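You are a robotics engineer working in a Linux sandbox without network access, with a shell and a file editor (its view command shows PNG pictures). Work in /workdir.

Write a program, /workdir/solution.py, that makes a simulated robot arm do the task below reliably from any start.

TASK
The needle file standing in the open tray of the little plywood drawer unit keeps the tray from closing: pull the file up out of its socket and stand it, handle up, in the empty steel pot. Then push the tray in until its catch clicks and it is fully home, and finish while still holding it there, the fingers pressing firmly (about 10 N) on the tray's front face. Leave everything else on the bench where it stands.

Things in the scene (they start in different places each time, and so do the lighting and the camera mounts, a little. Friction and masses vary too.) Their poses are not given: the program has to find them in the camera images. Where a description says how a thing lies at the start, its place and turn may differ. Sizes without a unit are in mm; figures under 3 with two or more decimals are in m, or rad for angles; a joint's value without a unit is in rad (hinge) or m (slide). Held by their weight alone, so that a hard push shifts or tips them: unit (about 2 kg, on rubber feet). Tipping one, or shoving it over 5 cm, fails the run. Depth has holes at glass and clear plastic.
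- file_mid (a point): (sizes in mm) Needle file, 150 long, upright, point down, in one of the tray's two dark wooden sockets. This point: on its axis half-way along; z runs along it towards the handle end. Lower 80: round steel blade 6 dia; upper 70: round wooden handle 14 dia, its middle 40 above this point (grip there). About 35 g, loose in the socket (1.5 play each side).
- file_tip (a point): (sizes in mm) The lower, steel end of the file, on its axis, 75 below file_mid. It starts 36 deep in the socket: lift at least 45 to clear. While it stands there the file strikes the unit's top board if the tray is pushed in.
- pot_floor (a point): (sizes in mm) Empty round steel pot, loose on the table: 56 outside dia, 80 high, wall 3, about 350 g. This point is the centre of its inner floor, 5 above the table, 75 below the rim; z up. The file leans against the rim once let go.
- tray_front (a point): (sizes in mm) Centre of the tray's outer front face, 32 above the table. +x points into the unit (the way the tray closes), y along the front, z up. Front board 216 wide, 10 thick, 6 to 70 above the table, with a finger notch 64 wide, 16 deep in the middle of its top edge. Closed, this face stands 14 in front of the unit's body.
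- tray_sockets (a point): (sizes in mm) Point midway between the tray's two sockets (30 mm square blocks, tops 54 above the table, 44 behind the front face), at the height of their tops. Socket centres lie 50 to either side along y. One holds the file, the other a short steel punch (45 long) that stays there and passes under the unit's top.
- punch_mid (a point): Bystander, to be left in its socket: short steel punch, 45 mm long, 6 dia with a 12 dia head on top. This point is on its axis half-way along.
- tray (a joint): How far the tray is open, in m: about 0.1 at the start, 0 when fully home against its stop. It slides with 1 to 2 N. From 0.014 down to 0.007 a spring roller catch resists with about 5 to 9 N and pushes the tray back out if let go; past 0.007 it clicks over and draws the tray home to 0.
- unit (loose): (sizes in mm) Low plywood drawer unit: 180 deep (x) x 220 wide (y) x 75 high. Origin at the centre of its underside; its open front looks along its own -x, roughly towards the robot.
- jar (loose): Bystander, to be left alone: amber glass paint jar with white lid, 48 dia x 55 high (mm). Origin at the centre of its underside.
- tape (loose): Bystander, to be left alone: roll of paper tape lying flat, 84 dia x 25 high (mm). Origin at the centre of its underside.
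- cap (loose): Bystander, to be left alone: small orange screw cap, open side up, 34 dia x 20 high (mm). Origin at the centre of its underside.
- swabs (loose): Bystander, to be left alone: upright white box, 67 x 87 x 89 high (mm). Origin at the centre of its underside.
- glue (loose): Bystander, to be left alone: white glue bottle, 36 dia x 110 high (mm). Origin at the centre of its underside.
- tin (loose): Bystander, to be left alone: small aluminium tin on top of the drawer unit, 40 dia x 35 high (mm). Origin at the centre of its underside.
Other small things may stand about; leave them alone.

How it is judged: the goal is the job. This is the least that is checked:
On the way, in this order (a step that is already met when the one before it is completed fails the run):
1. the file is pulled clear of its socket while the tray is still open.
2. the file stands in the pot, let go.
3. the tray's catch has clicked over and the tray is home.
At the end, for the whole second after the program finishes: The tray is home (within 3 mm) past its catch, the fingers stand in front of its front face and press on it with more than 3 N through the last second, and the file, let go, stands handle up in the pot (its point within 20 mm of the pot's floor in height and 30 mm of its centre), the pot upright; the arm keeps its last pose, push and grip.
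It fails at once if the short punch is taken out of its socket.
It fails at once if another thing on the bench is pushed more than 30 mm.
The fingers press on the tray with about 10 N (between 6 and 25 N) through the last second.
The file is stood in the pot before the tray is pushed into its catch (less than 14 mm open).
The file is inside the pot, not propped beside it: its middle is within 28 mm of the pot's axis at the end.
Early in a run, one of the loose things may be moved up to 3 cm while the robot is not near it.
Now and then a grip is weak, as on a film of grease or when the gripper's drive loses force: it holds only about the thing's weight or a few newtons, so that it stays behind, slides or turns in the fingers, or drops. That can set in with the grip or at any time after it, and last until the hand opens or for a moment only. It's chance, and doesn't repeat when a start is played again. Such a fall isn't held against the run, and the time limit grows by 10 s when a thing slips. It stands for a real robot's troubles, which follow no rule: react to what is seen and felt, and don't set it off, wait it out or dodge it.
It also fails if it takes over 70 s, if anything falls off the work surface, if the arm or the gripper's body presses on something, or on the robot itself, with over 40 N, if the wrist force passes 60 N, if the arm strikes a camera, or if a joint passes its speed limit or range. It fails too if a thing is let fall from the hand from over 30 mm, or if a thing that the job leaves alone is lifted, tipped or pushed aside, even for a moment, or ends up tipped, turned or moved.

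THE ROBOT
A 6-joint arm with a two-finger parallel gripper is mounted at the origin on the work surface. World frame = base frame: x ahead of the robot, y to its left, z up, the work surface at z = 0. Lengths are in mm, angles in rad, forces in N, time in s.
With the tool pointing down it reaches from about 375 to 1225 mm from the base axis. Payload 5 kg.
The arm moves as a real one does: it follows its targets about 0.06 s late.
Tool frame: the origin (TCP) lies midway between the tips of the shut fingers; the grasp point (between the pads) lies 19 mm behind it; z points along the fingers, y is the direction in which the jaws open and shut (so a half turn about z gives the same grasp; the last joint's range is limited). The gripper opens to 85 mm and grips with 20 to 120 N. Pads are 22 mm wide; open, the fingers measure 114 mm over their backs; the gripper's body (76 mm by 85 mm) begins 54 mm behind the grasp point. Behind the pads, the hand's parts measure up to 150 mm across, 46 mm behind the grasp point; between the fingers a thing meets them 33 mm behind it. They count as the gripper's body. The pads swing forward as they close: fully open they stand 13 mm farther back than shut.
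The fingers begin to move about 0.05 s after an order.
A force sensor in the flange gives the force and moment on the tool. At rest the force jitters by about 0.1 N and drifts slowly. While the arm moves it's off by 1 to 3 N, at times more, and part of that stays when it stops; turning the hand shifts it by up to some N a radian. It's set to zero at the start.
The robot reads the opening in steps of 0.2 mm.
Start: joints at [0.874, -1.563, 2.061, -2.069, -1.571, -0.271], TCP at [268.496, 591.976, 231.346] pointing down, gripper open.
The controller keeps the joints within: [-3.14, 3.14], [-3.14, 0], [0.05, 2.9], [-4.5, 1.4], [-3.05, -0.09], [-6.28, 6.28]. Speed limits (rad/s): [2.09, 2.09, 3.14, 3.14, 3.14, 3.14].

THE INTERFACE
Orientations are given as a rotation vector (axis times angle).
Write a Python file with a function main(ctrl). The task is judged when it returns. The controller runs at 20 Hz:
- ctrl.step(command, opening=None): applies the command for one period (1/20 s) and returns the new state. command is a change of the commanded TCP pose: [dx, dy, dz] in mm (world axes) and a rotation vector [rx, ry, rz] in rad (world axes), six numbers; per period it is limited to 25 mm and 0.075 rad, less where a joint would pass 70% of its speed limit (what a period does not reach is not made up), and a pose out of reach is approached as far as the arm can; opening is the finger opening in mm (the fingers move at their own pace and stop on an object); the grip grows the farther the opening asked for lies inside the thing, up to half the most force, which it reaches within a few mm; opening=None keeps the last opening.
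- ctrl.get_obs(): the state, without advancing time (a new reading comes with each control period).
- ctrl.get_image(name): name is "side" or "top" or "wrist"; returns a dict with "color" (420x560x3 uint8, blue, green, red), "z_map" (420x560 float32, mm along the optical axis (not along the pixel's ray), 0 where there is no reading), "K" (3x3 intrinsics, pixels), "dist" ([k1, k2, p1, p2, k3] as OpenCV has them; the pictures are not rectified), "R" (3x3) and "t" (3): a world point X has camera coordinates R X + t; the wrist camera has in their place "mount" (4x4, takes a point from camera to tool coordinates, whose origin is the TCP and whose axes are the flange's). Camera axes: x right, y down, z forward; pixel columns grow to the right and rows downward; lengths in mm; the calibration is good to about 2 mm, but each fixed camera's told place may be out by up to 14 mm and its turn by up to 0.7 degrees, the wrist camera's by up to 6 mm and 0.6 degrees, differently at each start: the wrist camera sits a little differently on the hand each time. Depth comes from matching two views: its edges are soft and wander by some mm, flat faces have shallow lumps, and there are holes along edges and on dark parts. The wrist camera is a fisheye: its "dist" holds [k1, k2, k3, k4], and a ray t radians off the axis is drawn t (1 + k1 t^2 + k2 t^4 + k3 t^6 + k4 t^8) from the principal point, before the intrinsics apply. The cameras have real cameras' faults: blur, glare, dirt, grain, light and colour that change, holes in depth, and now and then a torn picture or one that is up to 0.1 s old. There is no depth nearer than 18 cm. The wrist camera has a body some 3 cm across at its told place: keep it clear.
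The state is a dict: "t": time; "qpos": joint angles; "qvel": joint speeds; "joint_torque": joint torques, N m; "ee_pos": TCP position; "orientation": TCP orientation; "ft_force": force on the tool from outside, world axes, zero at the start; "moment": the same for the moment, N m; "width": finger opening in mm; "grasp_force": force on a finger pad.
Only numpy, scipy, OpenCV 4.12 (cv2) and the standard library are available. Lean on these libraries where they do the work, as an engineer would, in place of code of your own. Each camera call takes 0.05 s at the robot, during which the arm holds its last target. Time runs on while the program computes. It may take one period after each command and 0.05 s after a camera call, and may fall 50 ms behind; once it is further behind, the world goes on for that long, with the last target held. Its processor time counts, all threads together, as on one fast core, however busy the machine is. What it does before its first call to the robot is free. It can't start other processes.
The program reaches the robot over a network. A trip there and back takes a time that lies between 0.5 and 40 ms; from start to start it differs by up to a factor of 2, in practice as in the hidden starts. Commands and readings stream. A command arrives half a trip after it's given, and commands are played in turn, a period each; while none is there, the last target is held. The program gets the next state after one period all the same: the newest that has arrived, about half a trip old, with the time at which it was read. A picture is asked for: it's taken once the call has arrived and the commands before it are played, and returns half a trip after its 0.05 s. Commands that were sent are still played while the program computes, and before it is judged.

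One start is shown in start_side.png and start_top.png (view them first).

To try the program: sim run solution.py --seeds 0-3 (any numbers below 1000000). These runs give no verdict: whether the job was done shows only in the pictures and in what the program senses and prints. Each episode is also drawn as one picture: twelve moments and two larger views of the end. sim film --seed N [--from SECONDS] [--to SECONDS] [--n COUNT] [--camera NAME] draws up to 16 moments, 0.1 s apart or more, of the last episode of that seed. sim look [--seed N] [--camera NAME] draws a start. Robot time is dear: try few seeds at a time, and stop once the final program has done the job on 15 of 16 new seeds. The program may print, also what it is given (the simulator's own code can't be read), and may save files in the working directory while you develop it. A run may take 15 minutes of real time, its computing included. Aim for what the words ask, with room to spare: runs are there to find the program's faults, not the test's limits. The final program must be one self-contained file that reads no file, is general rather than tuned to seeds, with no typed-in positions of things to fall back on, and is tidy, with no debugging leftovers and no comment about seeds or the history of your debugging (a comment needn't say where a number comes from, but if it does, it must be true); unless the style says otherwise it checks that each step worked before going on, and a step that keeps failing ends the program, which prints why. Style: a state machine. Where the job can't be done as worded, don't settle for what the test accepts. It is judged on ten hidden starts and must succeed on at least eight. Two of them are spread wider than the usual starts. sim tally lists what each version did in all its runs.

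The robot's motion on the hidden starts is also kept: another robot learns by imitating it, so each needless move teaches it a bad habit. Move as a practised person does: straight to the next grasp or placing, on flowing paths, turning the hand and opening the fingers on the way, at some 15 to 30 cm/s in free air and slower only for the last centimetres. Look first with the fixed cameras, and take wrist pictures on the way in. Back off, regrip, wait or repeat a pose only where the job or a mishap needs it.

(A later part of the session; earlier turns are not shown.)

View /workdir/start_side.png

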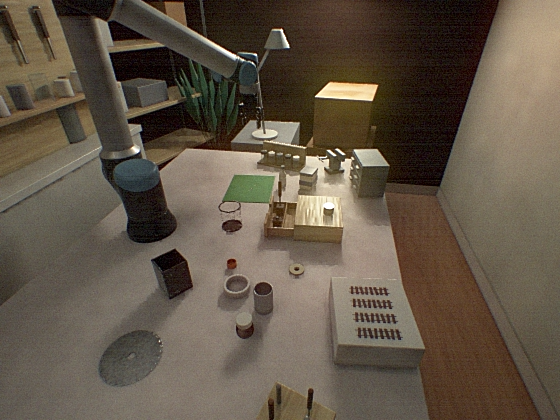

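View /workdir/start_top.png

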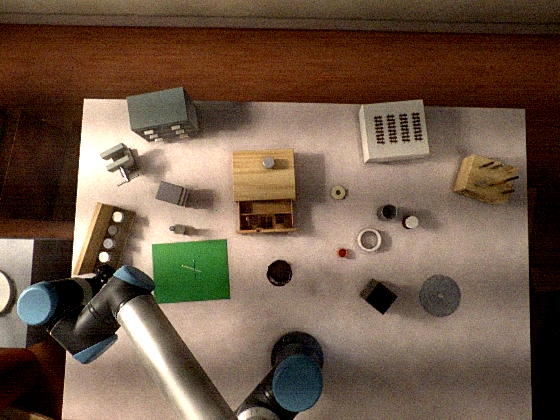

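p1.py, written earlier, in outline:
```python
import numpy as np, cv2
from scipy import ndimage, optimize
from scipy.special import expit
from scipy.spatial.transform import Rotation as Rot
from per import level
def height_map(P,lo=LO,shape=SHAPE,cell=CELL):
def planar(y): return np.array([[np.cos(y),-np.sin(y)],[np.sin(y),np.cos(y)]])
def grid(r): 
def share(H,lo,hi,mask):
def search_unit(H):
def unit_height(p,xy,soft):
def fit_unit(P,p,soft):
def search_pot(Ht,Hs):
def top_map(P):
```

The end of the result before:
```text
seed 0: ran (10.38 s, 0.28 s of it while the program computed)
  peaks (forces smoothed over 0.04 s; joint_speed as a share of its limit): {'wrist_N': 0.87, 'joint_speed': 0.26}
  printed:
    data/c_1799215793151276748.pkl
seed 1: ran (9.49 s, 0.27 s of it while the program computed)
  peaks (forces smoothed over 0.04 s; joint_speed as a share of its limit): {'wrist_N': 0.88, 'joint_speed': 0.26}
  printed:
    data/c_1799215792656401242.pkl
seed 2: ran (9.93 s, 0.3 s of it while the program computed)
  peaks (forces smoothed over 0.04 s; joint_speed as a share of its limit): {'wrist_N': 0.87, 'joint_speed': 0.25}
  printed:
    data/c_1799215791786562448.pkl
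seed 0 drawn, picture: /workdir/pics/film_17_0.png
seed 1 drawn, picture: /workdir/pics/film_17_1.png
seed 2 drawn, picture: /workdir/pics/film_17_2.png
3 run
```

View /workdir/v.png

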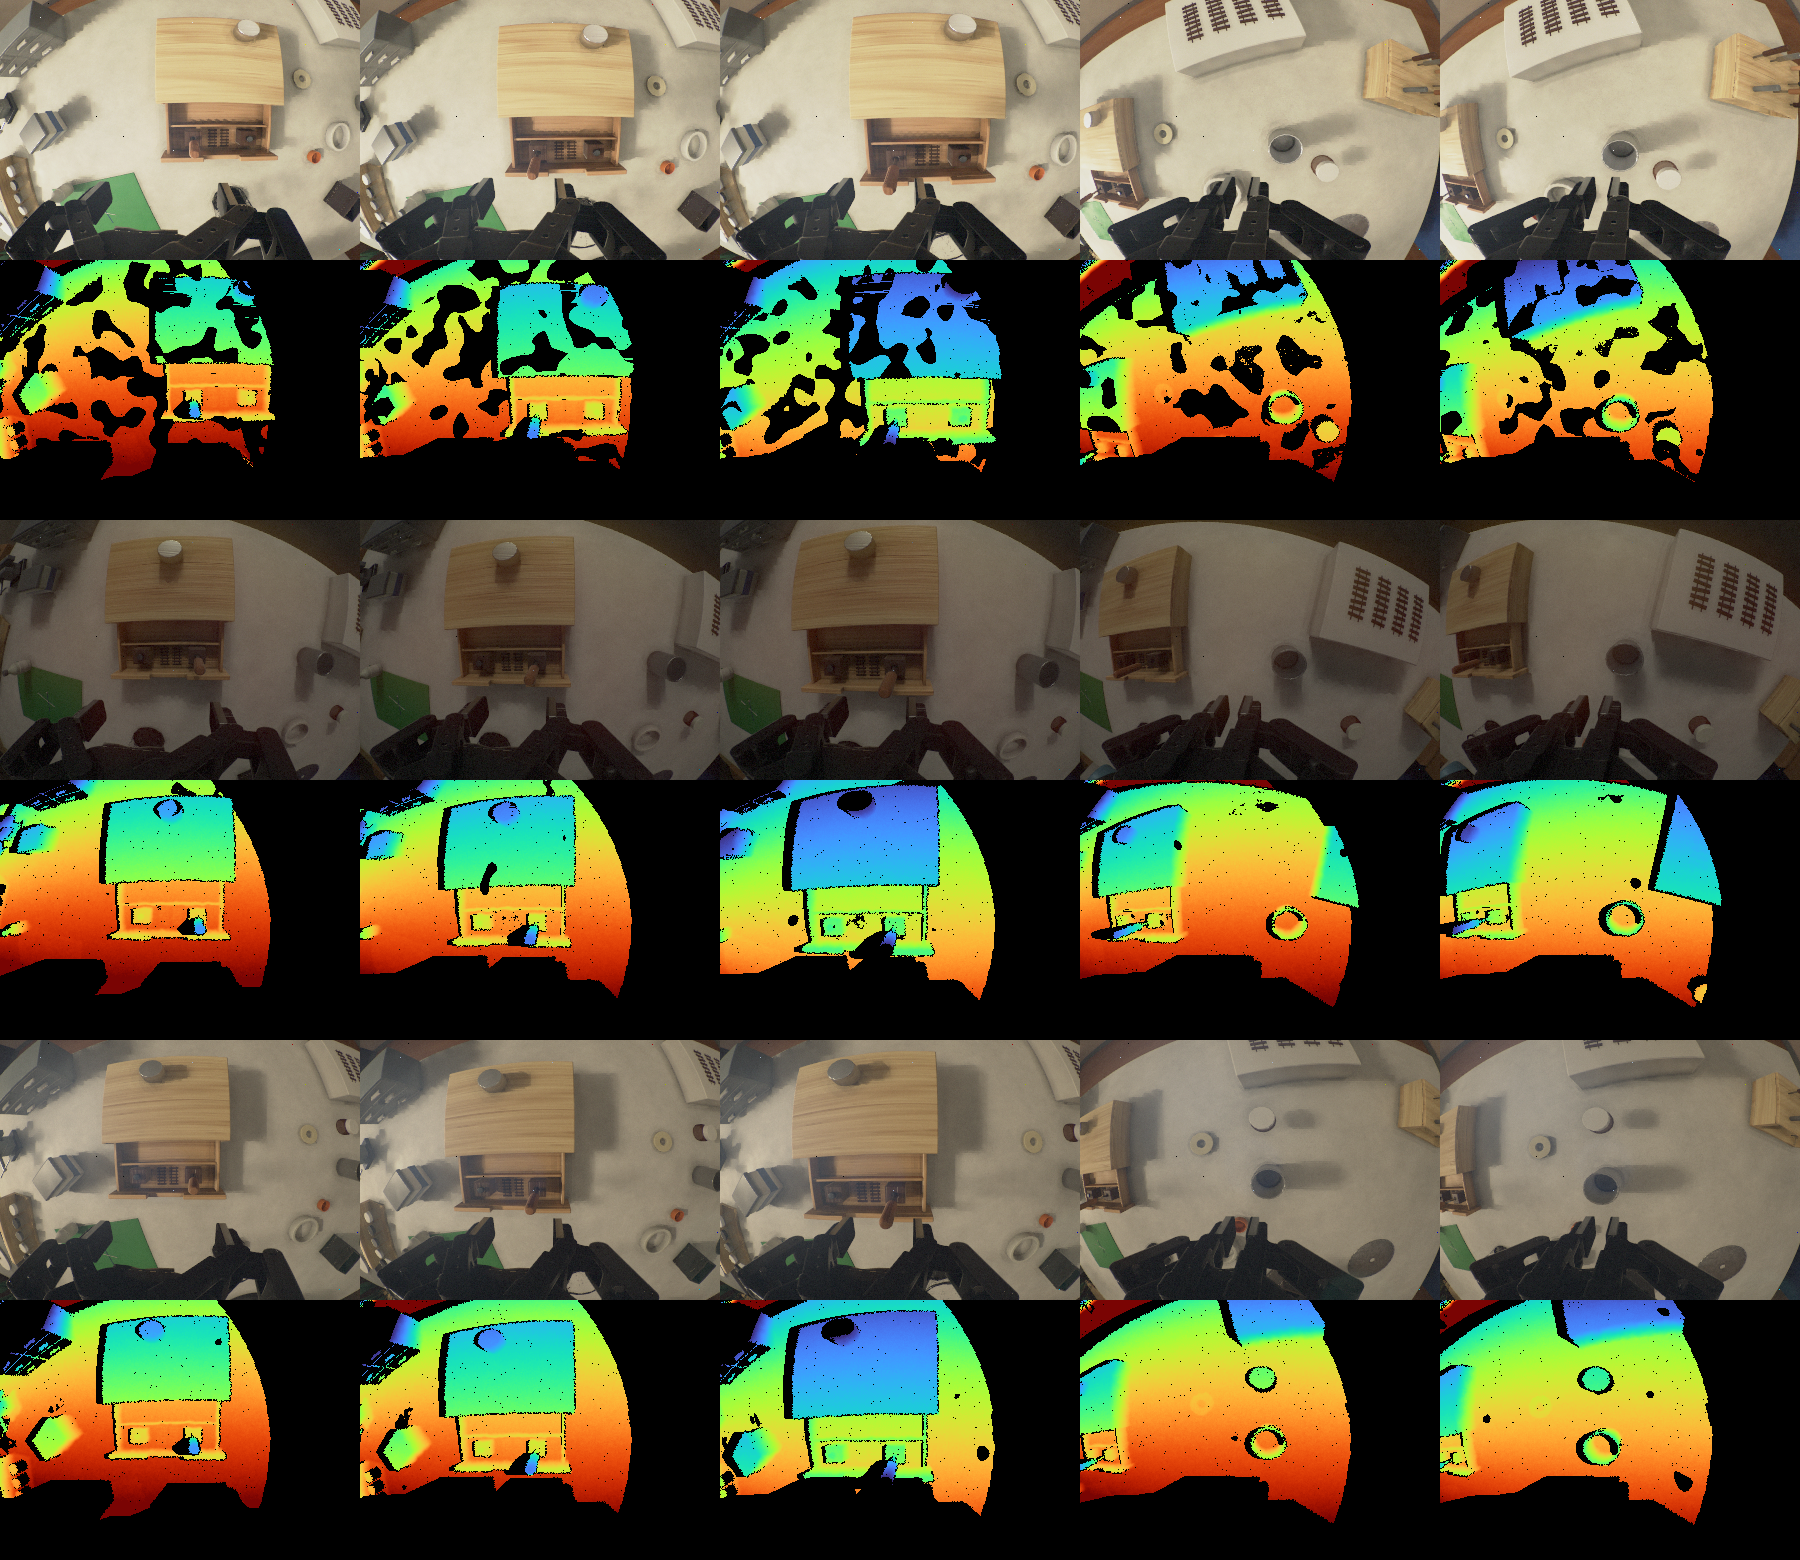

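```bash
cd /workdir; cat > p2.py <<'E'
from p1 import *
import pickle,time
np.set_printoptions(precision=2,suppress=True,linewidth=200)
def wrays(i):
    u,v=np.meshgrid(np.arange(560),np.arange(420))
    p=cv2.fisheye.undistortPoints(np.stack([u,v],-1).reshape(-1,1,2).astype('f8'),i['K'],i['dist']).reshape(420,560,2)
    return np.dstack([p,np.ones((420,560))])
def proj(i,X,sh=0):
    M=i['mount'];c=(X-M[:3,3]-sh)@M[:3,:3]
    return cv2.fisheye.projectPoints(c.reshape(-1,1,3),np.zeros(3),np.zeros(3),i['K'],i['dist'])[0].reshape(*c.shape[:-1],2)
if __name__=='__main__':
  rows=[]
  for s in range(3):
    log,p,c,pot=pickle.load(open(f'data/w{s}.pkl','rb'));r=[];print('top',p,c,pot)
    W=[l for l in log if l[0]=='wrist'];rays=wrays(W[0][1])
    for j,(n,i,o) in enumerate(W[1:]):
        k=(i['z_map']>0)&(np.linalg.norm(rays[...,:2],axis=-1)<1.6);M=i['mount']
        P=Rot.from_rotvec(o['orientation']).apply((rays[k]*i['z_map'][k][:,None])@M[:3,:3].T+M[:3,3])+o['ee_pos']
        Q=P[abs(P[:,2])<10];A=np.c_[Q[:,:2]-o['ee_pos'][:2],np.ones(len(Q))];pl=np.linalg.lstsq(A,Q[:,2],rcond=None)[0]
        print('  plane',pl*[1000,1000,1],np.std(Q[:,2]-A@pl).round(2),end=' ')
        if j<3:
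            u=fit_unit(P,p,1.5);k=(np.linalg.norm(P[:,:2]-c,axis=1)<35)&(P[:,2]>105)
            print(u,k.sum(),(np.median(P[k],0)[:2]-u[:2])@planar(u[2]),P[k,2].max(), np.median(P[np.linalg.norm(P[:,:2]-u[:2],axis=1)<80,2]));L=np.c_[(P[:,:2]-u[:2])@planar(u[2])+[130,0],P[:,2]]
        else: print();L=P-np.r_[pot,0]
        im=np.zeros((640,400,3),'u1');L=L[np.argsort(L[:,2])];L=L[(abs(L[:,:2])<124).all(1)&(L[:,2]>-5)]
        col=cv2.applyColorMap(np.clip((L[:,2]+20)/190*255,0,255).astype('u1'),cv2.COLORMAP_TURBO)[:,0]
        im[(200-L[:,0]*1.6).astype(int),(200-L[:,1]*1.6).astype(int)]=col
        im[(630-L[:,2]*1.6).astype(int),(200+L[:,0]*1.6).astype(int)]=col
        r.append(cv2.dilate(im,np.ones((2,2))))
    rows.append(np.hstack(r))
  cv2.imwrite('v.png',np.vstack(rows[:2]))
  T=[]
  for s in (0,2,4,7):
    i=pickle.load(open(f'data/s{s}.pkl','rb'))['wrist'][0];im=cv2.resize(i['color'][230:295,160:350],None,fx=8,fy=8,interpolation=cv2.INTER_CUBIC);im=(np.clip(im/im.max(),0,1)**.6*255).astype('u1')
    import itertools
    for sg in (1,-1):
        V=np.array(list(itertools.product((-11,11),(42.66*sg,50*sg),(-13,-50.5))));uv=((proj(i,V)-[160,230]+.5)*8).astype(int)
        for a in range(8):
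            for b in (1,2,4): cv2.line(im,tuple(uv[a]),tuple(uv[a^b]),(0,0,255),1)
    T.append(im)
  cv2.imwrite('v0.png',np.vstack(T[:3]))
E
python3 p2.py
```

View /workdir/v.png

View /workdir/v0.png

```text
top [663.62  53.36  -0.15 102.38] [510.81 127.64] [ 554. -380.]
  plane [-0.16  7.11  1.66] 1.43 [646.01  59.47  -0.14 100.54] 143 [-156.51   47.26] 171.08911212041846 76.76129254057145
  plane [1.88 6.79 1.35] 1.23 [644.68  58.73  -0.14  99.44] 194 [-154.53   46.44] 170.96453994758414 76.93839464203914
  plane [1.92 6.75 1.49] 1.08 [644.33  58.1   -0.14  99.24] 181 [-153.28   45.73] 162.38123618413283 77.01291164106587
  plane [0.25 6.   1.5 ] 1.47 
  plane [0.53 5.95 1.6 ] 1.33 
top [713.67 142.74   0.34 105.86] [573.55  40.87] [ 634. -196.]
  plane [-2.33  0.59 -1.29] 1.5 [711.93 140.57   0.33 101.48] 138 [-157.18  -48.83] 170.30801522994733 74.6198743349471
  plane [-2.1   0.94 -1.09] 1.46 [711.35 140.37   0.33 101.19] 182 [-156.39  -51.03] 169.96713952098406 74.82575186457127
  plane [-2.13  1.08 -0.74] 1.38 [711.59 140.     0.33 101.43] 138 [-155.02  -51.38] 153.8357069121411 75.07906610787855
  plane [-2.11  0.14 -1.03] 1.51 
  plane [-1.91 -0.32 -0.85] 1.38 
top [701.35 166.24  -0.11 102.68] [534.25 133.89] [ 510. -284.]
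  plane [ 1.02 -4.58  0.85] 1.72 [688.1  165.93  -0.11 100.4 ] 138 [-156.47  -48.  ] 169.57465939736176 76.42999445095288
  plane [ 2.17 -5.12  0.68] 1.59 [686.99 165.77  -0.11  99.08] 196 [-154.88  -49.58] 170.3069095304283 76.20844533701725
  plane [ 2.28 -5.23  0.6 ] 1.42 [686.52 166.4   -0.11  98.47] 180 [-152.92  -50.96] 162.3733138731531 76.09330903981468
  plane [ 1.04 -6.31  0.67] 1.62 
  plane [ 1.11 -6.52  0.64] 1.58
```

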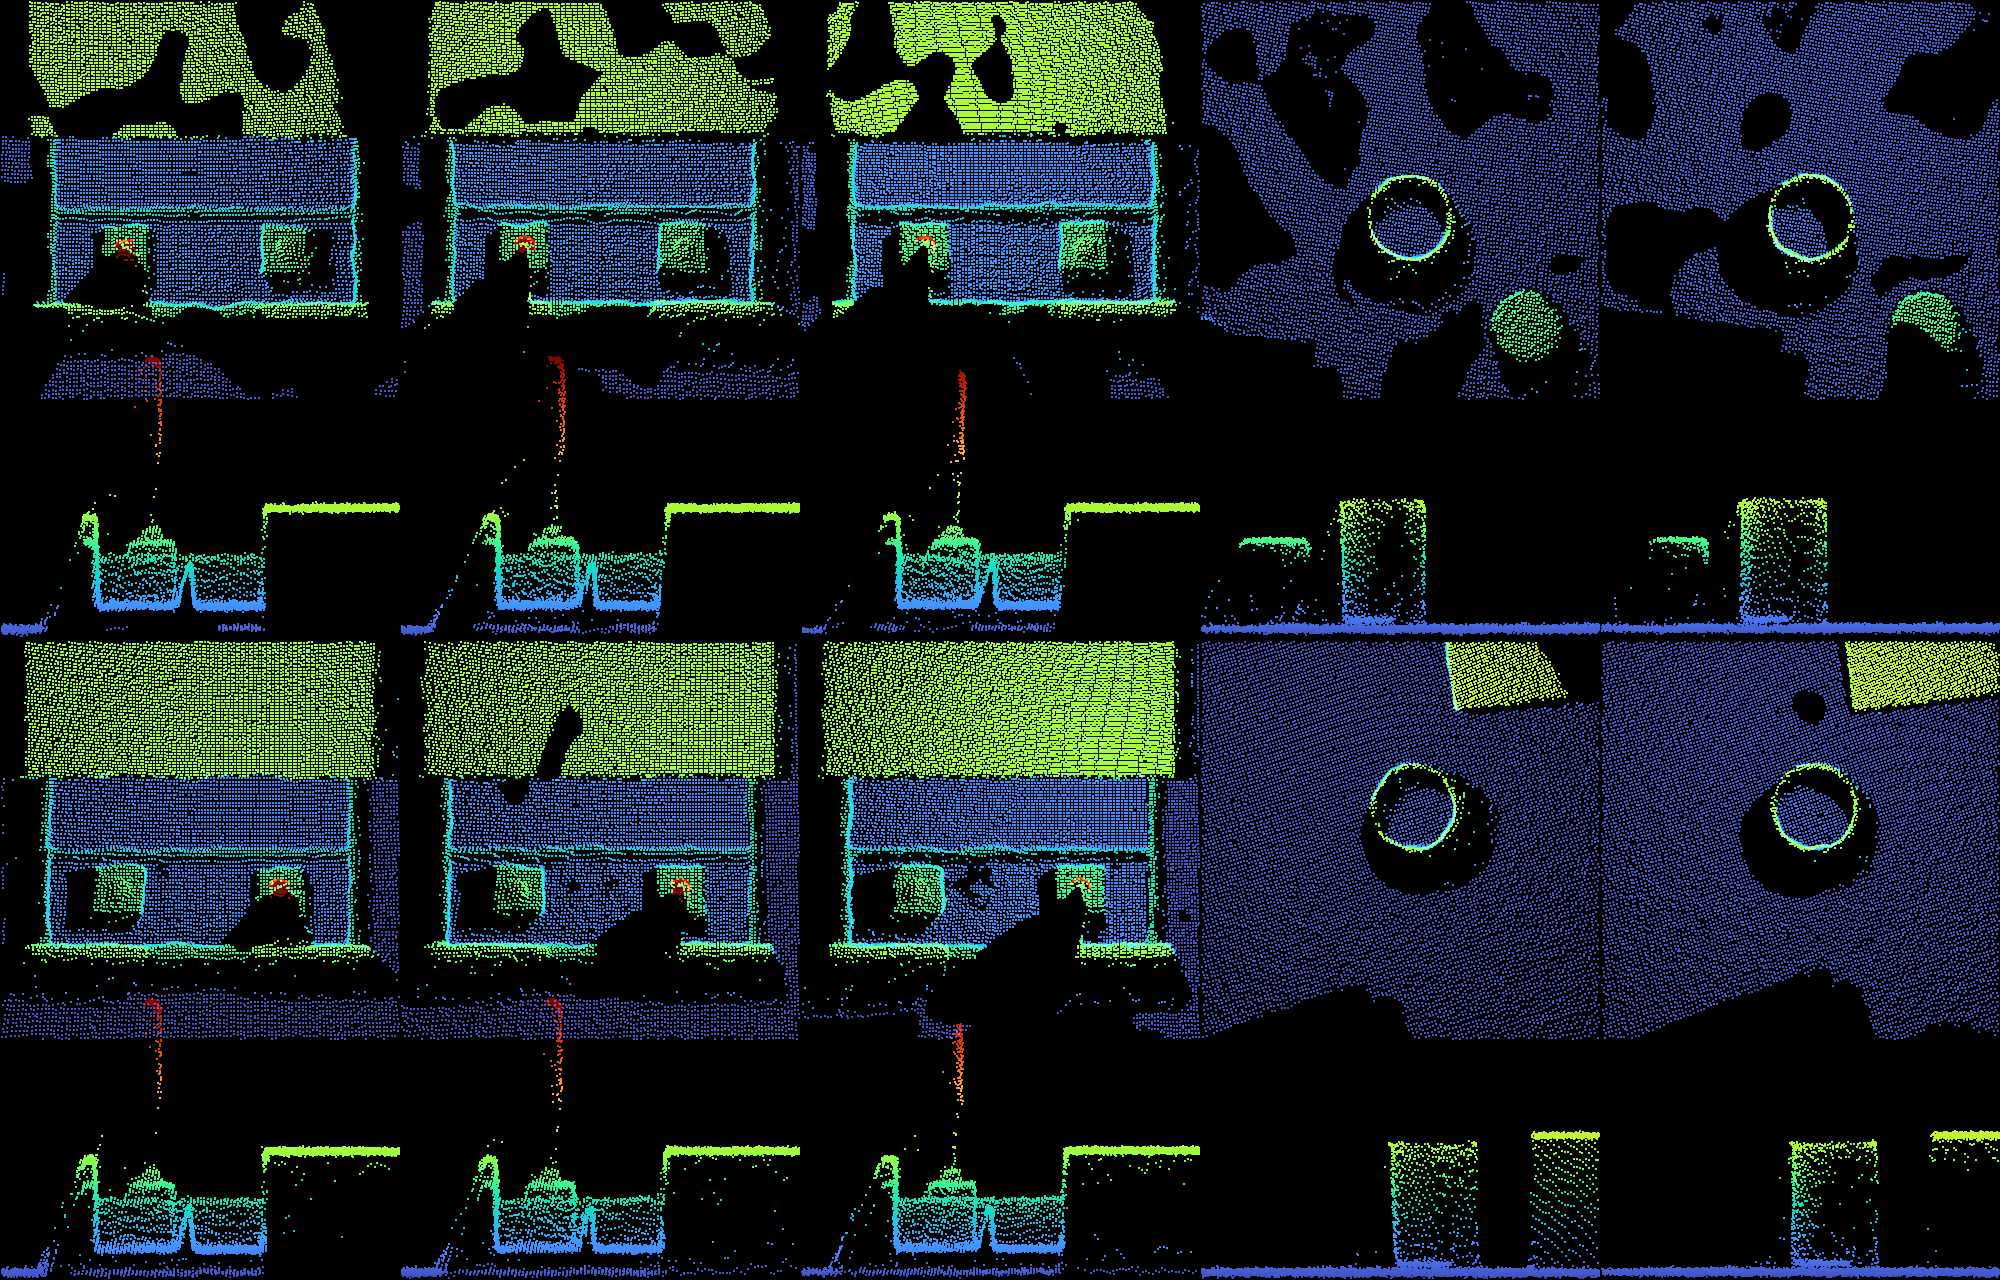

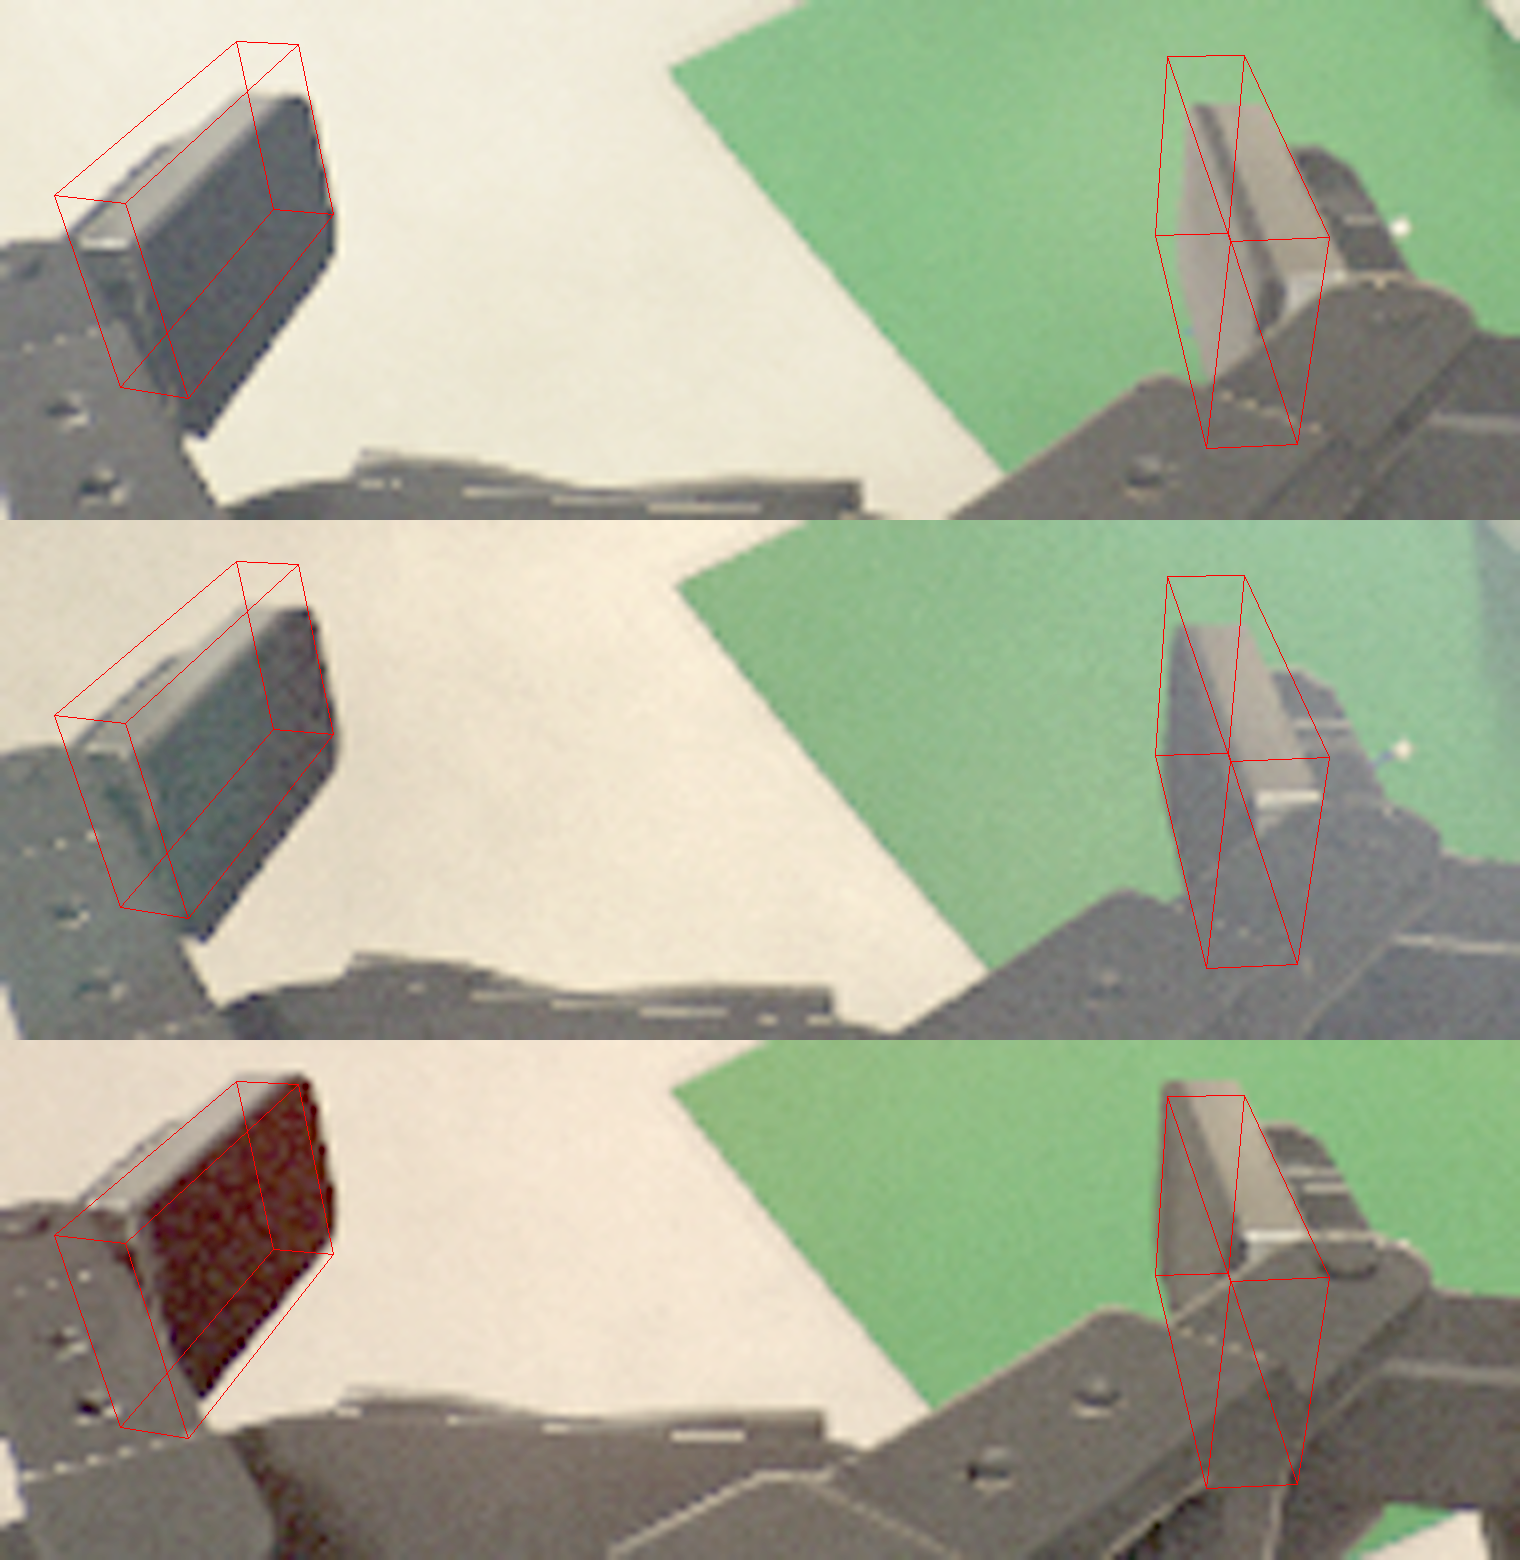

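```bash
cd /workdir; cat > solution.py <<'E'
"""Stand the needle file in the steel pot, then push the tray home and hold it there.

The fixed cameras give the rough layout, wrist depth pictures taken on each way down
give the exact places, and the force sensor ends every move into contact.
Units are mm, rad, N and s.
"""
from collections import Counter
from typing import NamedTuple

import cv2
import numpy as np
from scipy import ndimage, optimize
from scipy.spatial import cKDTree
from scipy.spatial.transform import Rotation
from scipy.special import expit

cv2.setNumThreads(1)
norm = np.linalg.norm
UP = np.array([0.0, 0.0, 1.0])

# The robot
PERIOD = 0.05
FAST, ACCELERATION, TURN_RATE = 280.0, 800.0, 0.85
GRASP_BEHIND_TCP = 19.0
PAD_HALF_WIDTH = 11.0
OPEN, GRIP, SHUT = 45.0, 4.0, 0.0

# The things
HANDLE_RADIUS = 7.0
GRIP_TO_TIP = 115.0
SOCKET_TOP, SOCKET_DEPTH = 54.0, 36.0
POT_FLOOR, POT_RIM, POT_RADIUS = 5.0, 80.0, 26.0
HOME_FACE = -104.0          # the shut tray's face, along the unit's x

# The job
BEND = 45.0                 # a path's corners are rounded over this length
LOOK_HIGH, LOOK_LOW = 220.0, 175.0      # TCP heights for wrist pictures
LOOK_SPEED = 90.0
PUSH_HEIGHT = 32.0
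PRESS = 10.5
MAX_TRIES = 4

# The height map of the bench
CELL = 4.0
MAP_CORNER, MAP_SHAPE = np.array([150.0, -700.0]), (225, 350)


class Failure(Exception):
    """The job cannot go on."""


# ---------------------------------------------------------------- geometry

def unit_vector(v):
    return v / max(norm(v), 1e-9)


def planar(yaw):
    return np.array([[np.cos(yaw), -np.sin(yaw)], [np.sin(yaw), np.cos(yaw)]])


def hand_down(yaw):
    """The hand pointing down, its camera side towards `yaw`."""
    return Rotation.from_euler("xz", [np.pi, yaw])


def at_height(point, z):
    return np.array([point[0], point[1], z])


def column(points, centre, radius, low, high):
    """The points inside an upright cylinder."""
    points = points[(points[:, 2] > low) & (points[:, 2] < high)]
    return points[norm(points[:, :2] - centre[:2], axis=1) < radius]


def thinned(points, count):
    return points[::len(points) // count + 1]


def rounded_path(corners, bend):
    """Points about 1 mm apart along a polyline with rounded corners, and their arc length."""
    lengths = norm(np.diff(corners, axis=0), axis=1)
    room = lengths / 2
    room[[0, -1]] = lengths[[0, -1]]
    points = [corners[0]]
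    t = np.linspace(0, 1, 120)[:, None]
    for i in range(1, len(corners) - 1):
        before = unit_vector(corners[i - 1] - corners[i]) * min(bend, room[i - 1])
        after = unit_vector(corners[i + 1] - corners[i]) * min(bend, room[i])
        points.extend(corners[i] + (1 - t) ** 2 * before + t ** 2 * after)
    points = np.array(points + [corners[-1]])
    arc = np.r_[0, np.cumsum(norm(np.diff(points, axis=0), axis=1) + 1e-9)]
    even = np.linspace(0, arc[-1], int(arc[-1]) + 3)
    return np.column_stack([np.interp(even, arc, p) for p in points.T]), even


def timetable(points, arc, speed, start_speed, end_speed):
    """When each point of a path is passed, within the speed and acceleration limits."""
    curvature = norm(np.gradient(np.gradient(points, arc, axis=0), arc, axis=0), axis=1)
    squared = np.minimum(speed ** 2, ACCELERATION / np.maximum(curvature, 1e-9))
    squared[[0, -1]] = start_speed ** 2, end_speed ** 2
    gain = 2 * ACCELERATION * arc
    squared = np.minimum.accumulate(squared - gain) + gain
    squared = np.minimum.accumulate((squared + gain)[::-1])[::-1] - gain
    speeds = np.sqrt(np.maximum(squared, 1.0))
    return np.r_[0, np.cumsum(2 * np.diff(arc) / (speeds[1:] + speeds[:-1]))]


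# ---------------------------------------------------------------- the arm

class Arm:
    """Keeps the commanded pose and moves it along smooth paths."""

    def __init__(self, ctrl):
        self.ctrl = ctrl
        self.obs = ctrl.get_obs()
        self.pos = np.array(self.obs["ee_pos"], float)
        self.rot = Rotation.from_rotvec(self.obs["orientation"])
        self.velocity = np.zeros(3)
        self.opening = None

    @property
    def force(self):
        return np.array(self.obs["ft_force"])

    def step(self, pos=None, rot=None):
        pos = self.pos if pos is None else pos
        rot = self.rot if rot is None else rot
        command = np.r_[pos - self.pos, (rot * self.rot.inv()).as_rotvec()]
        self.obs = self.ctrl.step(command, self.opening)
        self.pos, self.rot, self.velocity = pos, rot, command[:3] / PERIOD

    def move(self, *corners, rot=None, speed=FAST, end_speed=0.0, bend=BEND, until=None):
        """Flow through `corners`, turning to `rot` on the way. True if `until` cut it short."""
        lead_in = [self.pos + self.velocity * PERIOD] if norm(self.velocity) > 60 else []
        points, arc = rounded_path(np.array([self.pos, *lead_in, *corners]), bend)
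        times = timetable(points, arc, speed, norm(self.velocity), end_speed)
        start = self.rot
        turn = np.zeros(3) if rot is None else (rot * start.inv()).as_rotvec()
        steps = max(1, round(max(times[-1], norm(turn) / TURN_RATE) / PERIOD))
        for share in np.arange(1, steps + 1) / steps:
            pos = np.array([np.interp(share * times[-1], times, p) for p in points.T])
            self.step(pos, Rotation.from_rotvec(turn * share ** 2 * (3 - 2 * share)) * start)
            if until is not None and until():
                self.velocity = np.zeros(3)
                return True
        self.velocity = unit_vector(self.velocity) * end_speed
        return False

    def feels(self, direction, limit):
        """A test for the force along `direction` having grown by `limit` from now."""
        before = self.force
        return lambda: (self.force - before) @ direction > limit

    def set_fingers(self, opening):
        """Open or close, and wait until the fingers are there or have stopped on something."""
        self.opening = opening
        for i in range(30):
            width = self.obs["width"]
            self.step()
            stopped = i >= 3 and abs(self.obs["width"] - width) < 0.3
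            if stopped or abs(self.obs["width"] - opening) < 2:
                return

    def holds_handle(self):
        return 9 < self.obs["width"] < 19


# ---------------------------------------------------------------- cameras

def table_correction(points, eye, tolerance):
    """The turn about the camera at `eye`, and then the rise, that put the table at z = 0."""
    table = thinned(points[abs(points[:, 2]) < tolerance], 3000) - eye
    if len(table) < 200:
        return np.eye(3), 0.0
    design = np.c_[table[:, :2], np.ones(len(table))]
    error = abs(table[:, 2] - np.median(table[:, 2]))
    for _ in range(4):
        keep = error <= 2.5 * np.median(error)
        plane = np.linalg.lstsq(design[keep], table[keep, 2], rcond=None)[0]
        error = abs(table[:, 2] - design @ plane)
    turn = Rotation.from_rotvec([-plane[1], plane[0], 0]).as_matrix()
    return turn, -eye[2] - np.mean(table[keep] @ turn[2])


def pad_outline(width):
    """Pairs of tool points just inside and just outside the free edges of the open pads."""
    inner, tip, side = width / 2, -13.0, PAD_HALF_WIDTH
    edges = [((side, inner + 1, tip), (side, inner + 6, tip), (1.2, 0, 0)),
             ((side - 3, inner, tip), (3 - side, inner, tip), (0, -1, 0)),
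             ((-side, inner, tip - 3), (-side, inner, tip - 22), (-0.6, -0.8, 0))]
    points = np.vstack([np.linspace(a, b, 7) for a, b, _ in edges])
    outward = np.repeat([out for _, _, out in edges], 7, axis=0)
    pairs = np.stack([points - outward, points + outward], axis=1)
    return np.vstack([pairs, pairs * [1, -1, 1]])


class Cameras:
    """Turns depth pictures into world points, levelled on the table."""

    def __init__(self, ctrl):
        self.ctrl = ctrl
        self.rays = {}
        self.mount = None

    def camera_points(self, name, image):
        depth = image["z_map"]
        if name not in self.rays:
            pixels = np.indices(depth.shape, np.float32)[::-1].reshape(2, -1).T.copy()[:, None]
            lens = cv2.fisheye if name == "wrist" else cv2
            flat = lens.undistortPoints(pixels, image["K"], image["dist"])[:, 0]
            self.rays[name] = np.c_[flat, np.ones(len(flat))], norm(flat, axis=1) < 1.3
        rays, usable = self.rays[name]
        seen = usable & (depth.ravel() > 0)
        return rays[seen] * depth.ravel()[seen, None]

    def fixed(self, name):
        image = self.ctrl.get_image(name)
        eye = -image["t"] @ image["R"]
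        offsets = self.camera_points(name, image) @ image["R"]
        turn, rise = table_correction(offsets[::5] + eye, eye, 40)
        return offsets @ turn.T + eye + rise * UP

    def wrist_pose(self):
        """The hand's rotation, and the wrist camera's rotation and place."""
        obs = self.ctrl.get_obs()
        hand = Rotation.from_rotvec(obs["orientation"]).as_matrix()
        return hand, hand @ self.mount[:3, :3], hand @ self.mount[:3, 3] + obs["ee_pos"]

    def wrist(self):
        """Levelling also cancels the picture's age, as long as the hand moves vertically."""
        image = self.ctrl.get_image("wrist")
        hand, rot, eye = self.wrist_pose()
        offsets = self.camera_points("wrist", image) @ rot.T
        turn, rise = table_correction(offsets + eye, eye, 22)
        eye = eye + rise * UP
        return View(offsets @ turn.T + eye, eye, eye - hand @ self.mount[:3, 3])

    def calibrate_wrist(self):
        """Correct the mount: tilt and height from the table, place from the open pads."""
        image = self.ctrl.get_image("wrist")
        self.mount = mount = np.array(image["mount"], float)
        hand, rot, eye = self.wrist_pose()
        turn, rise = table_correction(self.camera_points("wrist", image) @ rot.T + eye, eye, 15)
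        mount[:3, :3] = hand.T @ turn @ rot
        mount[:3, 3] += hand.T @ UP * rise

        grey = cv2.GaussianBlur(image["color"][..., 1].astype(np.float32), (0, 0), 0.8)
        outline = pad_outline(self.ctrl.get_obs()["width"])
        shifts = np.mgrid[-7:8, -7:8, 0:1].reshape(3, -1).T
        for spacing in (1.0, 0.2):
            places = mount[:3, 3] + spacing * shifts
            seen = (outline - places[:, None, None]) @ mount[:3, :3]
            pixels = cv2.fisheye.projectPoints(seen.reshape(-1, 1, 3), np.zeros(3), np.zeros(3),
                                               image["K"], image["dist"])[0][:, 0]
            shade = ndimage.map_coordinates(grey, pixels.T[::-1], order=1)
            contrast = np.diff(np.log(shade + 5).reshape(len(places), -1, 2))
            mount[:3, 3] = places[np.tanh(2 * contrast).sum(axis=(1, 2)).argmax()]


class View(NamedTuple):
    """A wrist picture's points, and where the camera and the TCP were."""
    points: np.ndarray
    eye: np.ndarray
    tcp: np.ndarray


# ---------------------------------------------------------------- finding things

class Unit(NamedTuple):
    """The drawer unit's pose and how far its tray is open."""
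    x: float
    y: float
    yaw: float
    tray: float

    @property
    def inward(self):
        return np.array([np.cos(self.yaw), np.sin(self.yaw), 0.0])

    def world(self, x, y, z):
        return at_height(planar(self.yaw) @ [x, y] + self[:2], z)

    def local(self, points):
        return ((points[..., :2] - self[:2]) @ planar(self.yaw)).T

    def sockets(self):
        return [self.world(HOME_FACE - self.tray + 44, y, SOCKET_TOP) for y in (-50, 50)]

    def heights(self, points, softness):
        """The height of body, tray and front board under `points`, with softened edges."""
        x, y = self.local(points)
        y, behind_face = abs(y), x - HOME_FACE + self.tray

        def inside(margin):
            return expit(margin / softness)

        body = inside(90 - abs(x)) * inside(110 - y)
        tray = inside(behind_face) * inside(-x) * inside(104 - y)
        board = (inside(behind_face) - inside(behind_face - 10)) * inside(108 - y)
        return 75 * body + 16 * tray * (1 - body) + board * (38 + 16 * inside(y - 32))


def height_map(points):
    """The highest reading in each cell of the bench, NaN where there is none."""
    points = points[(points[:, 2] > -25) & (points[:, 2] < 200)]
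    cells = np.rint((points[:, :2] - MAP_CORNER) / CELL).astype(int)
    inside = ((cells >= 0) & (cells < MAP_SHAPE)).all(axis=1)
    heights = np.full(MAP_SHAPE, np.nan)
    np.fmax.at(heights, tuple(cells[inside].T), points[inside, 2])
    return heights


def match(heights, *parts):
    """Score (-1 to 1) at each cell for a shape made of (mask, lowest, highest) parts."""
    score = 0
    for mask, low, high in parts:
        votes = 2 * ((heights > low) & (heights < high)).astype(np.float32) - ~np.isnan(heights)
        score += cv2.filter2D(votes, -1, np.float32(mask / mask.sum()),
                              borderType=cv2.BORDER_CONSTANT)
    return score / len(parts)


def best_cell(score, cell):
    return score.max(), MAP_CORNER + cell * np.array(np.unravel_index(score.argmax(), score.shape))


def search_unit(heights):
    """The unit's rough pose in a height map, or None."""
    grid = 2 * CELL * np.moveaxis(np.mgrid[-31:32, -31:32], 0, -1)
    best, unit = 0.55, None
    for yaw in np.radians(np.arange(-60, 61, 6)):
        x, y = np.moveaxis(grid @ planar(yaw), -1, 0)
        top = (abs(x) < 84) & (abs(y) < 104)
        tray = (abs(x + 140) < 44) & (abs(y) < 98)
        beyond = np.maximum(abs(x + 60) - 160, abs(y) - 120)
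        around = (beyond > 0) & (beyond < 20)
        scores = match(heights[::2, ::2], (top, 64, 84), (tray, 8, 62), (around, -25, 30))
        score, place = best_cell(scores, 2 * CELL)
        if score > best:
            best, unit = score, Unit(*place, yaw, 100.0)
    return unit


def fit_unit(points, unit, softness):
    """Refine the unit's pose and opening on depth points; None if they do not bear it out."""
    points = column(points, unit.world(-50, 0, 0), 250, -20, 88)
    for soft, margin, count in ((7.0, 55, 700), (softness, 20, 2000)):
        x, y = unit.local(points)
        near = (x > HOME_FACE - unit.tray - margin) & (x < 90 + margin) & (abs(y) < 110 + margin)
        used = thinned(points[near], count)
        if len(used) < 300:
            return None
        fit = optimize.least_squares(lambda p: Unit(*p).heights(used, soft) - used[:, 2], unit,
                                     loss="soft_l1", f_scale=8, x_scale=[1, 1, 0.01, 1],
                                     ftol=1e-3, max_nfev=15)
        unit = Unit(*fit.x)
    return unit if np.mean(abs(fit.fun) < 10) > 0.6 else None


def search_pot(heights, unit):
    """The pot's rough place in a height map: a hollow ring away from the unit. Or None."""
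    radius = CELL * norm(np.mgrid[-13:14, -13:14], axis=0)
    scores = match(heights, (abs(radius - 25) < 4, 35, 90), (radius < 11, -25, 45),
                   (abs(radius - 43) < 5, -25, 35))
    x, y = unit.local(MAP_CORNER + CELL * np.indices(MAP_SHAPE).T)
    scores[(x > HOME_FACE - unit.tray - 15) & (x < 105) & (abs(y) < 125)] = -1
    score, place = best_cell(scores, CELL)
    return place if score > 0.55 else None


def fit_pot(points, guess):
    """The centre of the pot's wall near `guess` in wrist points, or None."""
    wall = thinned(column(points, guess, 90, 30, POT_RIM - 2), 500)[:, :2]
    centres = guess + np.mgrid[-56:57:4, -56:57:4].reshape(2, -1).T
    off = norm(wall - centres[:, None], axis=2) - POT_RADIUS
    best = ((abs(off) < 4).sum(axis=1) - 2 * (off < -6).sum(axis=1)).argmax()
    wall = wall[abs(off[best]) < 6]
    if len(wall) < 25:
        return None
    centre = optimize.least_squares(lambda c: norm(wall - c, axis=1) - POT_RADIUS,
                                    centres[best], loss="soft_l1").x
    sectors = np.unique(np.arctan2(*(wall - centre).T) // (np.pi / 6))
    return centre if len(sectors) >= 6 else None


def fit_standing_handle(view, guess):
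    """The middle of the upright handle near `guess`, or None."""
    points = column(view.points, guess, 65, 118, 175)
    if len(points) >= 20:
        points = column(points, np.median(points, axis=0), 14, 105, 162)
    if len(points) < 20:
        return None
    face = np.median(points[:, :2], axis=0)
    centre = optimize.least_squares(lambda c: norm(points[:, :2] - c, axis=1) - HANDLE_RADIUS,
                                    face + 5 * unit_vector(face - view.eye[:2]), loss="cauchy").x
    return at_height(centre, SOCKET_TOP - SOCKET_DEPTH + GRIP_TO_TIP)


# ---------------------------------------------------------------- the state machine

class Job:
    """Each state is a method that does its step, checks it and returns the next state."""

    def __init__(self, ctrl):
        self.arm = Arm(ctrl)
        self.cameras = Cameras(ctrl)
        self.setbacks = Counter()
        self.unit = self.pot = self.handle = None

    def run(self):
        self.cameras.calibrate_wrist()
        state = self.survey
        while state is not None:
            print(f"{self.arm.obs['t']:5.1f} s  {state.__name__}")
            state = state()

    def retry(self, state, reason):
        self.setbacks[reason] += 1
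        if self.setbacks[reason] >= MAX_TRIES:
            raise Failure(f"{reason} ({MAX_TRIES} times)")
        print(f"         {reason}")
        return state

    def survey(self):
        top = self.cameras.fixed("top")
        heights = height_map(top)
        unit = search_unit(heights)
        self.unit = unit and fit_unit(top, unit, 3.0)
        if self.unit is None:
            return self.retry(self.survey, "the drawer unit is not seen")
        self.pot = search_pot(heights, self.unit)
        if self.pot is None:
            return self.retry(self.survey, "the pot is not seen")
        points = np.vstack([top, self.cameras.fixed("side")])
        self.handle = max(self.unit.sockets(), key=lambda s: len(column(points, s, 35, 95, 185)))
        return self.reach_file

    def reach_file(self):
        arm = self.arm
        arm.opening = OPEN
        arm.move(at_height(self.handle, LOOK_HIGH + BEND), at_height(self.handle, LOOK_HIGH),
                 rot=hand_down(self.unit.yaw), end_speed=LOOK_SPEED, bend=90)
        self.view = view = self.cameras.wrist()
        self.handle = fit_standing_handle(view, self.handle)
        return self.grip_file

    def grip_file(self):
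        arm = self.arm
        arm.move(at_height(self.handle, 185), self.handle - GRASP_BEHIND_TCP * UP, speed=170, bend=15,
                 until=arm.feels(UP, 8))
        arm.set_fingers(GRIP)
        return self.carry

    def carry(self):
        arm = self.arm
        arm.move(at_height(arm.pos, LOOK_HIGH + BEND), at_height(self.pot, LOOK_HIGH + BEND), at_height(self.pot, LOOK_HIGH),
                 end_speed=LOOK_SPEED, bend=80)
        self.pot = fit_pot(self.cameras.wrist().points, self.pot)
        arm.move(at_height(self.pot, 190), at_height(self.pot, 112), speed=170, end_speed=25, bend=15)
        arm.move(at_height(self.pot, 97), speed=25, until=arm.feels(UP, 2.5))
        arm.set_fingers(OPEN)
        arm.move(at_height(self.pot, LOOK_LOW), end_speed=LOOK_SPEED)
        self.cameras.wrist()
        return self.push

    def push(self):
        arm = self.arm
        arm.opening = SHUT
        start = self.unit.world(HOME_FACE - self.unit.tray - 28, 0, PUSH_HEIGHT)
        arm.move(at_height(arm.pos, LOOK_LOW + BEND), at_height(start, LOOK_LOW + BEND), at_height(start, LOOK_LOW), end_speed=LOOK_SPEED, bend=80)
        self.unit = u = fit_unit(self.cameras.wrist().points, self.unit, 1.5)
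        print(u)
        start = u.world(HOME_FACE - u.tray - 28, 0, PUSH_HEIGHT)
        arm.move(at_height(start, 120), start, start + 14 * u.inward, rot=hand_down(u.yaw), bend=14, end_speed=40)
        f0 = arm.force
        home = u.world(HOME_FACE - PAD_HALF_WIDTH, 0, PUSH_HEIGHT)
        arm.move(home - 20 * u.inward, speed=100, end_speed=25)
        arm.move(home - 4 * u.inward, speed=25, end_speed=8)
        arm.move(home + 6 * u.inward, speed=8, until=lambda: (f0 - arm.force) @ u.inward > 10)
        for _ in range(15):
            arm.step()


def main(ctrl):
    try:
        Job(ctrl).run()
        print("Done: the file stands in the pot and the tray is held home.")
    except Failure as reason:
        print(f"Stopped: {reason}.")
E
cat > mk.py <<'E'
import sys
src=open('solution.py').read()+'''
import pickle,time
_main=main
class Rec:
    def __init__(s,c): s.c=c;s.steps=[];s.pics=[]
    def get_obs(s): return s.c.get_obs()
    def step(s,cmd,opening=None):
        opening=s.fault(opening)
        o=s.c.step(cmd,opening);s.steps.append((np.array(cmd),opening,o));return o
    def fault(s,o): return o
    def get_image(s,n):
        b=s.c.get_obs();i=s.c.get_image(n);s.pics.append((n,i,s.c.get_obs(),b));return i
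def main(ctrl):
    r=Rec(ctrl)
    try: _main(r)
    except Exception:
        import traceback;print(traceback.format_exc())
    fn='data/c_%d.pkl'%time.time_ns();pickle.dump((r.steps,r.pics),open(fn,'wb'));print(fn)
'''
if len(sys.argv)>1: src+=open(sys.argv[1]).read()
open('dev.py','w').write(src)
E
cat > tr.py <<'E'
import pickle,sys,numpy as np
np.set_printoptions(precision=1,suppress=True,linewidth=200,floatmode='fixed')
st,pics=pickle.load(open(f'data/{sys.argv[1]}.pkl','rb'));p=pics[0][2]['ee_pos'].copy()
for c,w,o in st:
    p+=c[:3]
    if float(sys.argv[2])<=o['t']<=float(sys.argv[3]): print('%.2f'%o['t'],'v%3.0f'%(np.linalg.norm(c[:3])*20),o['ee_pos'],p-o['ee_pos'],'F',o['ft_force'],'w %.1f g %.0f'%(o['width'],o['grasp_force']))
E
cat > t1.py <<'E'
from solution import *
import pickle,time
np.set_printoptions(precision=2,suppress=True,linewidth=200)
class C:
    def __init__(s,d): s.d=d
    def get_obs(s): return s.d['obs']
    def get_image(s,n): return s.d[n][0]
for s in range(14):
    d=pickle.load(open(f'data/s{s}.pkl','rb'));j=Job(C(d));t=time.process_time();j.cameras.calibrate_wrist();t1=time.process_time();j.survey()
    print(s,j.cameras.mount[:3,3]-d['wrist'][0]['mount'][:3,3],np.array(j.unit),j.pot,j.handle,'%.2f %.2f'%(t1-t,time.process_time()-t1))
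    if s<3:
      for k,(n,i,o) in enumerate([l for l in pickle.load(open(f'data/w{s}.pkl','rb'))[0] if l[0]=='wrist'][1:]):
        d['obs']=o;d['wrist']=[i];t=time.process_time();v=j.cameras.wrist();t1=time.process_time()
        if k<3: u=fit_unit(v.points,j.unit,1.5);h=fit_standing_handle(v,j.handle);print('   ',np.array(u),h,u.local(h)+[60+u.tray,0],end='')
        else: print('   ',fit_pot(v.points,j.pot),end='')
        print(' %.3f %.3f'%(t1-t,time.process_time()-t1))
E
OPENBLAS_NUM_THREADS=1 python3 t1.py
```

```text
0 [ 4.   -2.    1.92] [661.96  53.73  -0.15 100.45] [ 554. -372.] [511.14 127.86  54.  ] 0.05 0.32
    [649.94  59.05  -0.14 100.13] [496.74 127.89 133.  ] [-1.11 47.01] 0.005 0.028
    [648.49  57.75  -0.13  99.89] [496.8  127.44 133.  ] [ 0.27 48.85] 0.005 0.023
    [648.26  57.26  -0.14  99.49] [496.91 127.92 133.  ] [-0.47 48.06] 0.005 0.030
    [ 547.76 -386.56] 0.006 0.014
    [ 547.84 -386.82] 0.007 0.014
1 [ 3.6   5.   -0.78] [708.84 143.56   0.32 100.64] [ 630. -196.] [572.55  44.92  54.  ] 0.04 0.29
    [717.21 136.97   0.33 100.79] [580.72  38.01 133.  ] [ -0.44 -49.31] 0.007 0.036
    [716.86 136.1    0.33 100.91] [579.9   38.08 133.  ] [ -0.31 -48.72] 0.005 0.030
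    [716.97 135.89   0.33 100.77] [580.09  38.12 133.  ] [ -0.17 -48.93] 0.006 0.030
    [ 660.54 -207.62] 0.006 0.009
    [ 660.76 -208.34] 0.006 0.006
2 [4.8  0.4  1.24] [698.13 168.16  -0.1  100.26] [ 510. -280.] [533.53 135.12  54.  ] 0.04 0.27
    [692.38 167.38  -0.11 100.28] [527.34 135.72 133.  ] [ -0.41 -49.18] 0.007 0.032
    [691.11 167.68  -0.11  99.17] [527.24 135.62 133.  ] [ -0.35 -49.33] 0.006 0.028
    [690.25 166.98  -0.11  98.03] [527.03 135.69 133.  ] [ -0.87 -48.7 ] 0.006 0.033
    [ 517.75 -263.44] 0.007 0.007
    [ 518.07 -264.28] 0.007 0.009
3 [-0.   -0.4   3.95] [688.68 -22.57   0.13 102.16] [ 442. -184.] [521.38   5.86  54.  ] 0.04 0.29
4 [-1.2  0.2 -1.4] [728.15  75.01  -0.12 103.73] [ 446. -260.] [571.75 144.62  54.  ] 0.04 0.27
5 [-3.6  -0.6  -1.36] [756.    85.45  -0.02 101.54] [ 574. -304.] [595.49 138.67  54.  ] 0.04 0.28
6 [ 0.2  -1.8   6.71] [711.86  66.81   0.05 103.81] [ 518. -344.] [550.8    8.56  54.  ] 0.04 0.28
7 [0.4  2.6  2.35] [690.02 204.42  -0.04 103.08] [ 446. -300.] [525.1  160.86  54.  ] 0.04 0.26
8 [2.  3.4 2.1] [697.95 193.26   0.24 102.07] [ 426. -380.] [528.67 203.87  54.  ] 0.04 0.27
9 [ 1.4  -1.6   3.27] [728.72   2.03   0.25 105.69] [ 486. -440.] [580.48 -87.29  54.  ] 0.04 0.31
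10 [ 4.    3.8  -0.26] [745.39  48.71  -0.06 102.93] [ 530. -496.] [585.91 108.81  54.  ] 0.04 0.28
11 [5.   0.2  0.25] [642.28  11.49  -0.15 101.31] [ 402. -216.] [490.34  85.23  54.  ] 0.04 0.23
12 [-1.8   0.6   5.91] [644.99 126.46  -0.08 102.84] [ 558. -156.] [478.74  89.32  54.  ] 0.04 0.24
13 [ 1.2  -1.8   5.26] [696.93 187.85  -0.04 101.89] [ 430. -372.] [537.08 244.03  54.  ] 0.03 0.24
```

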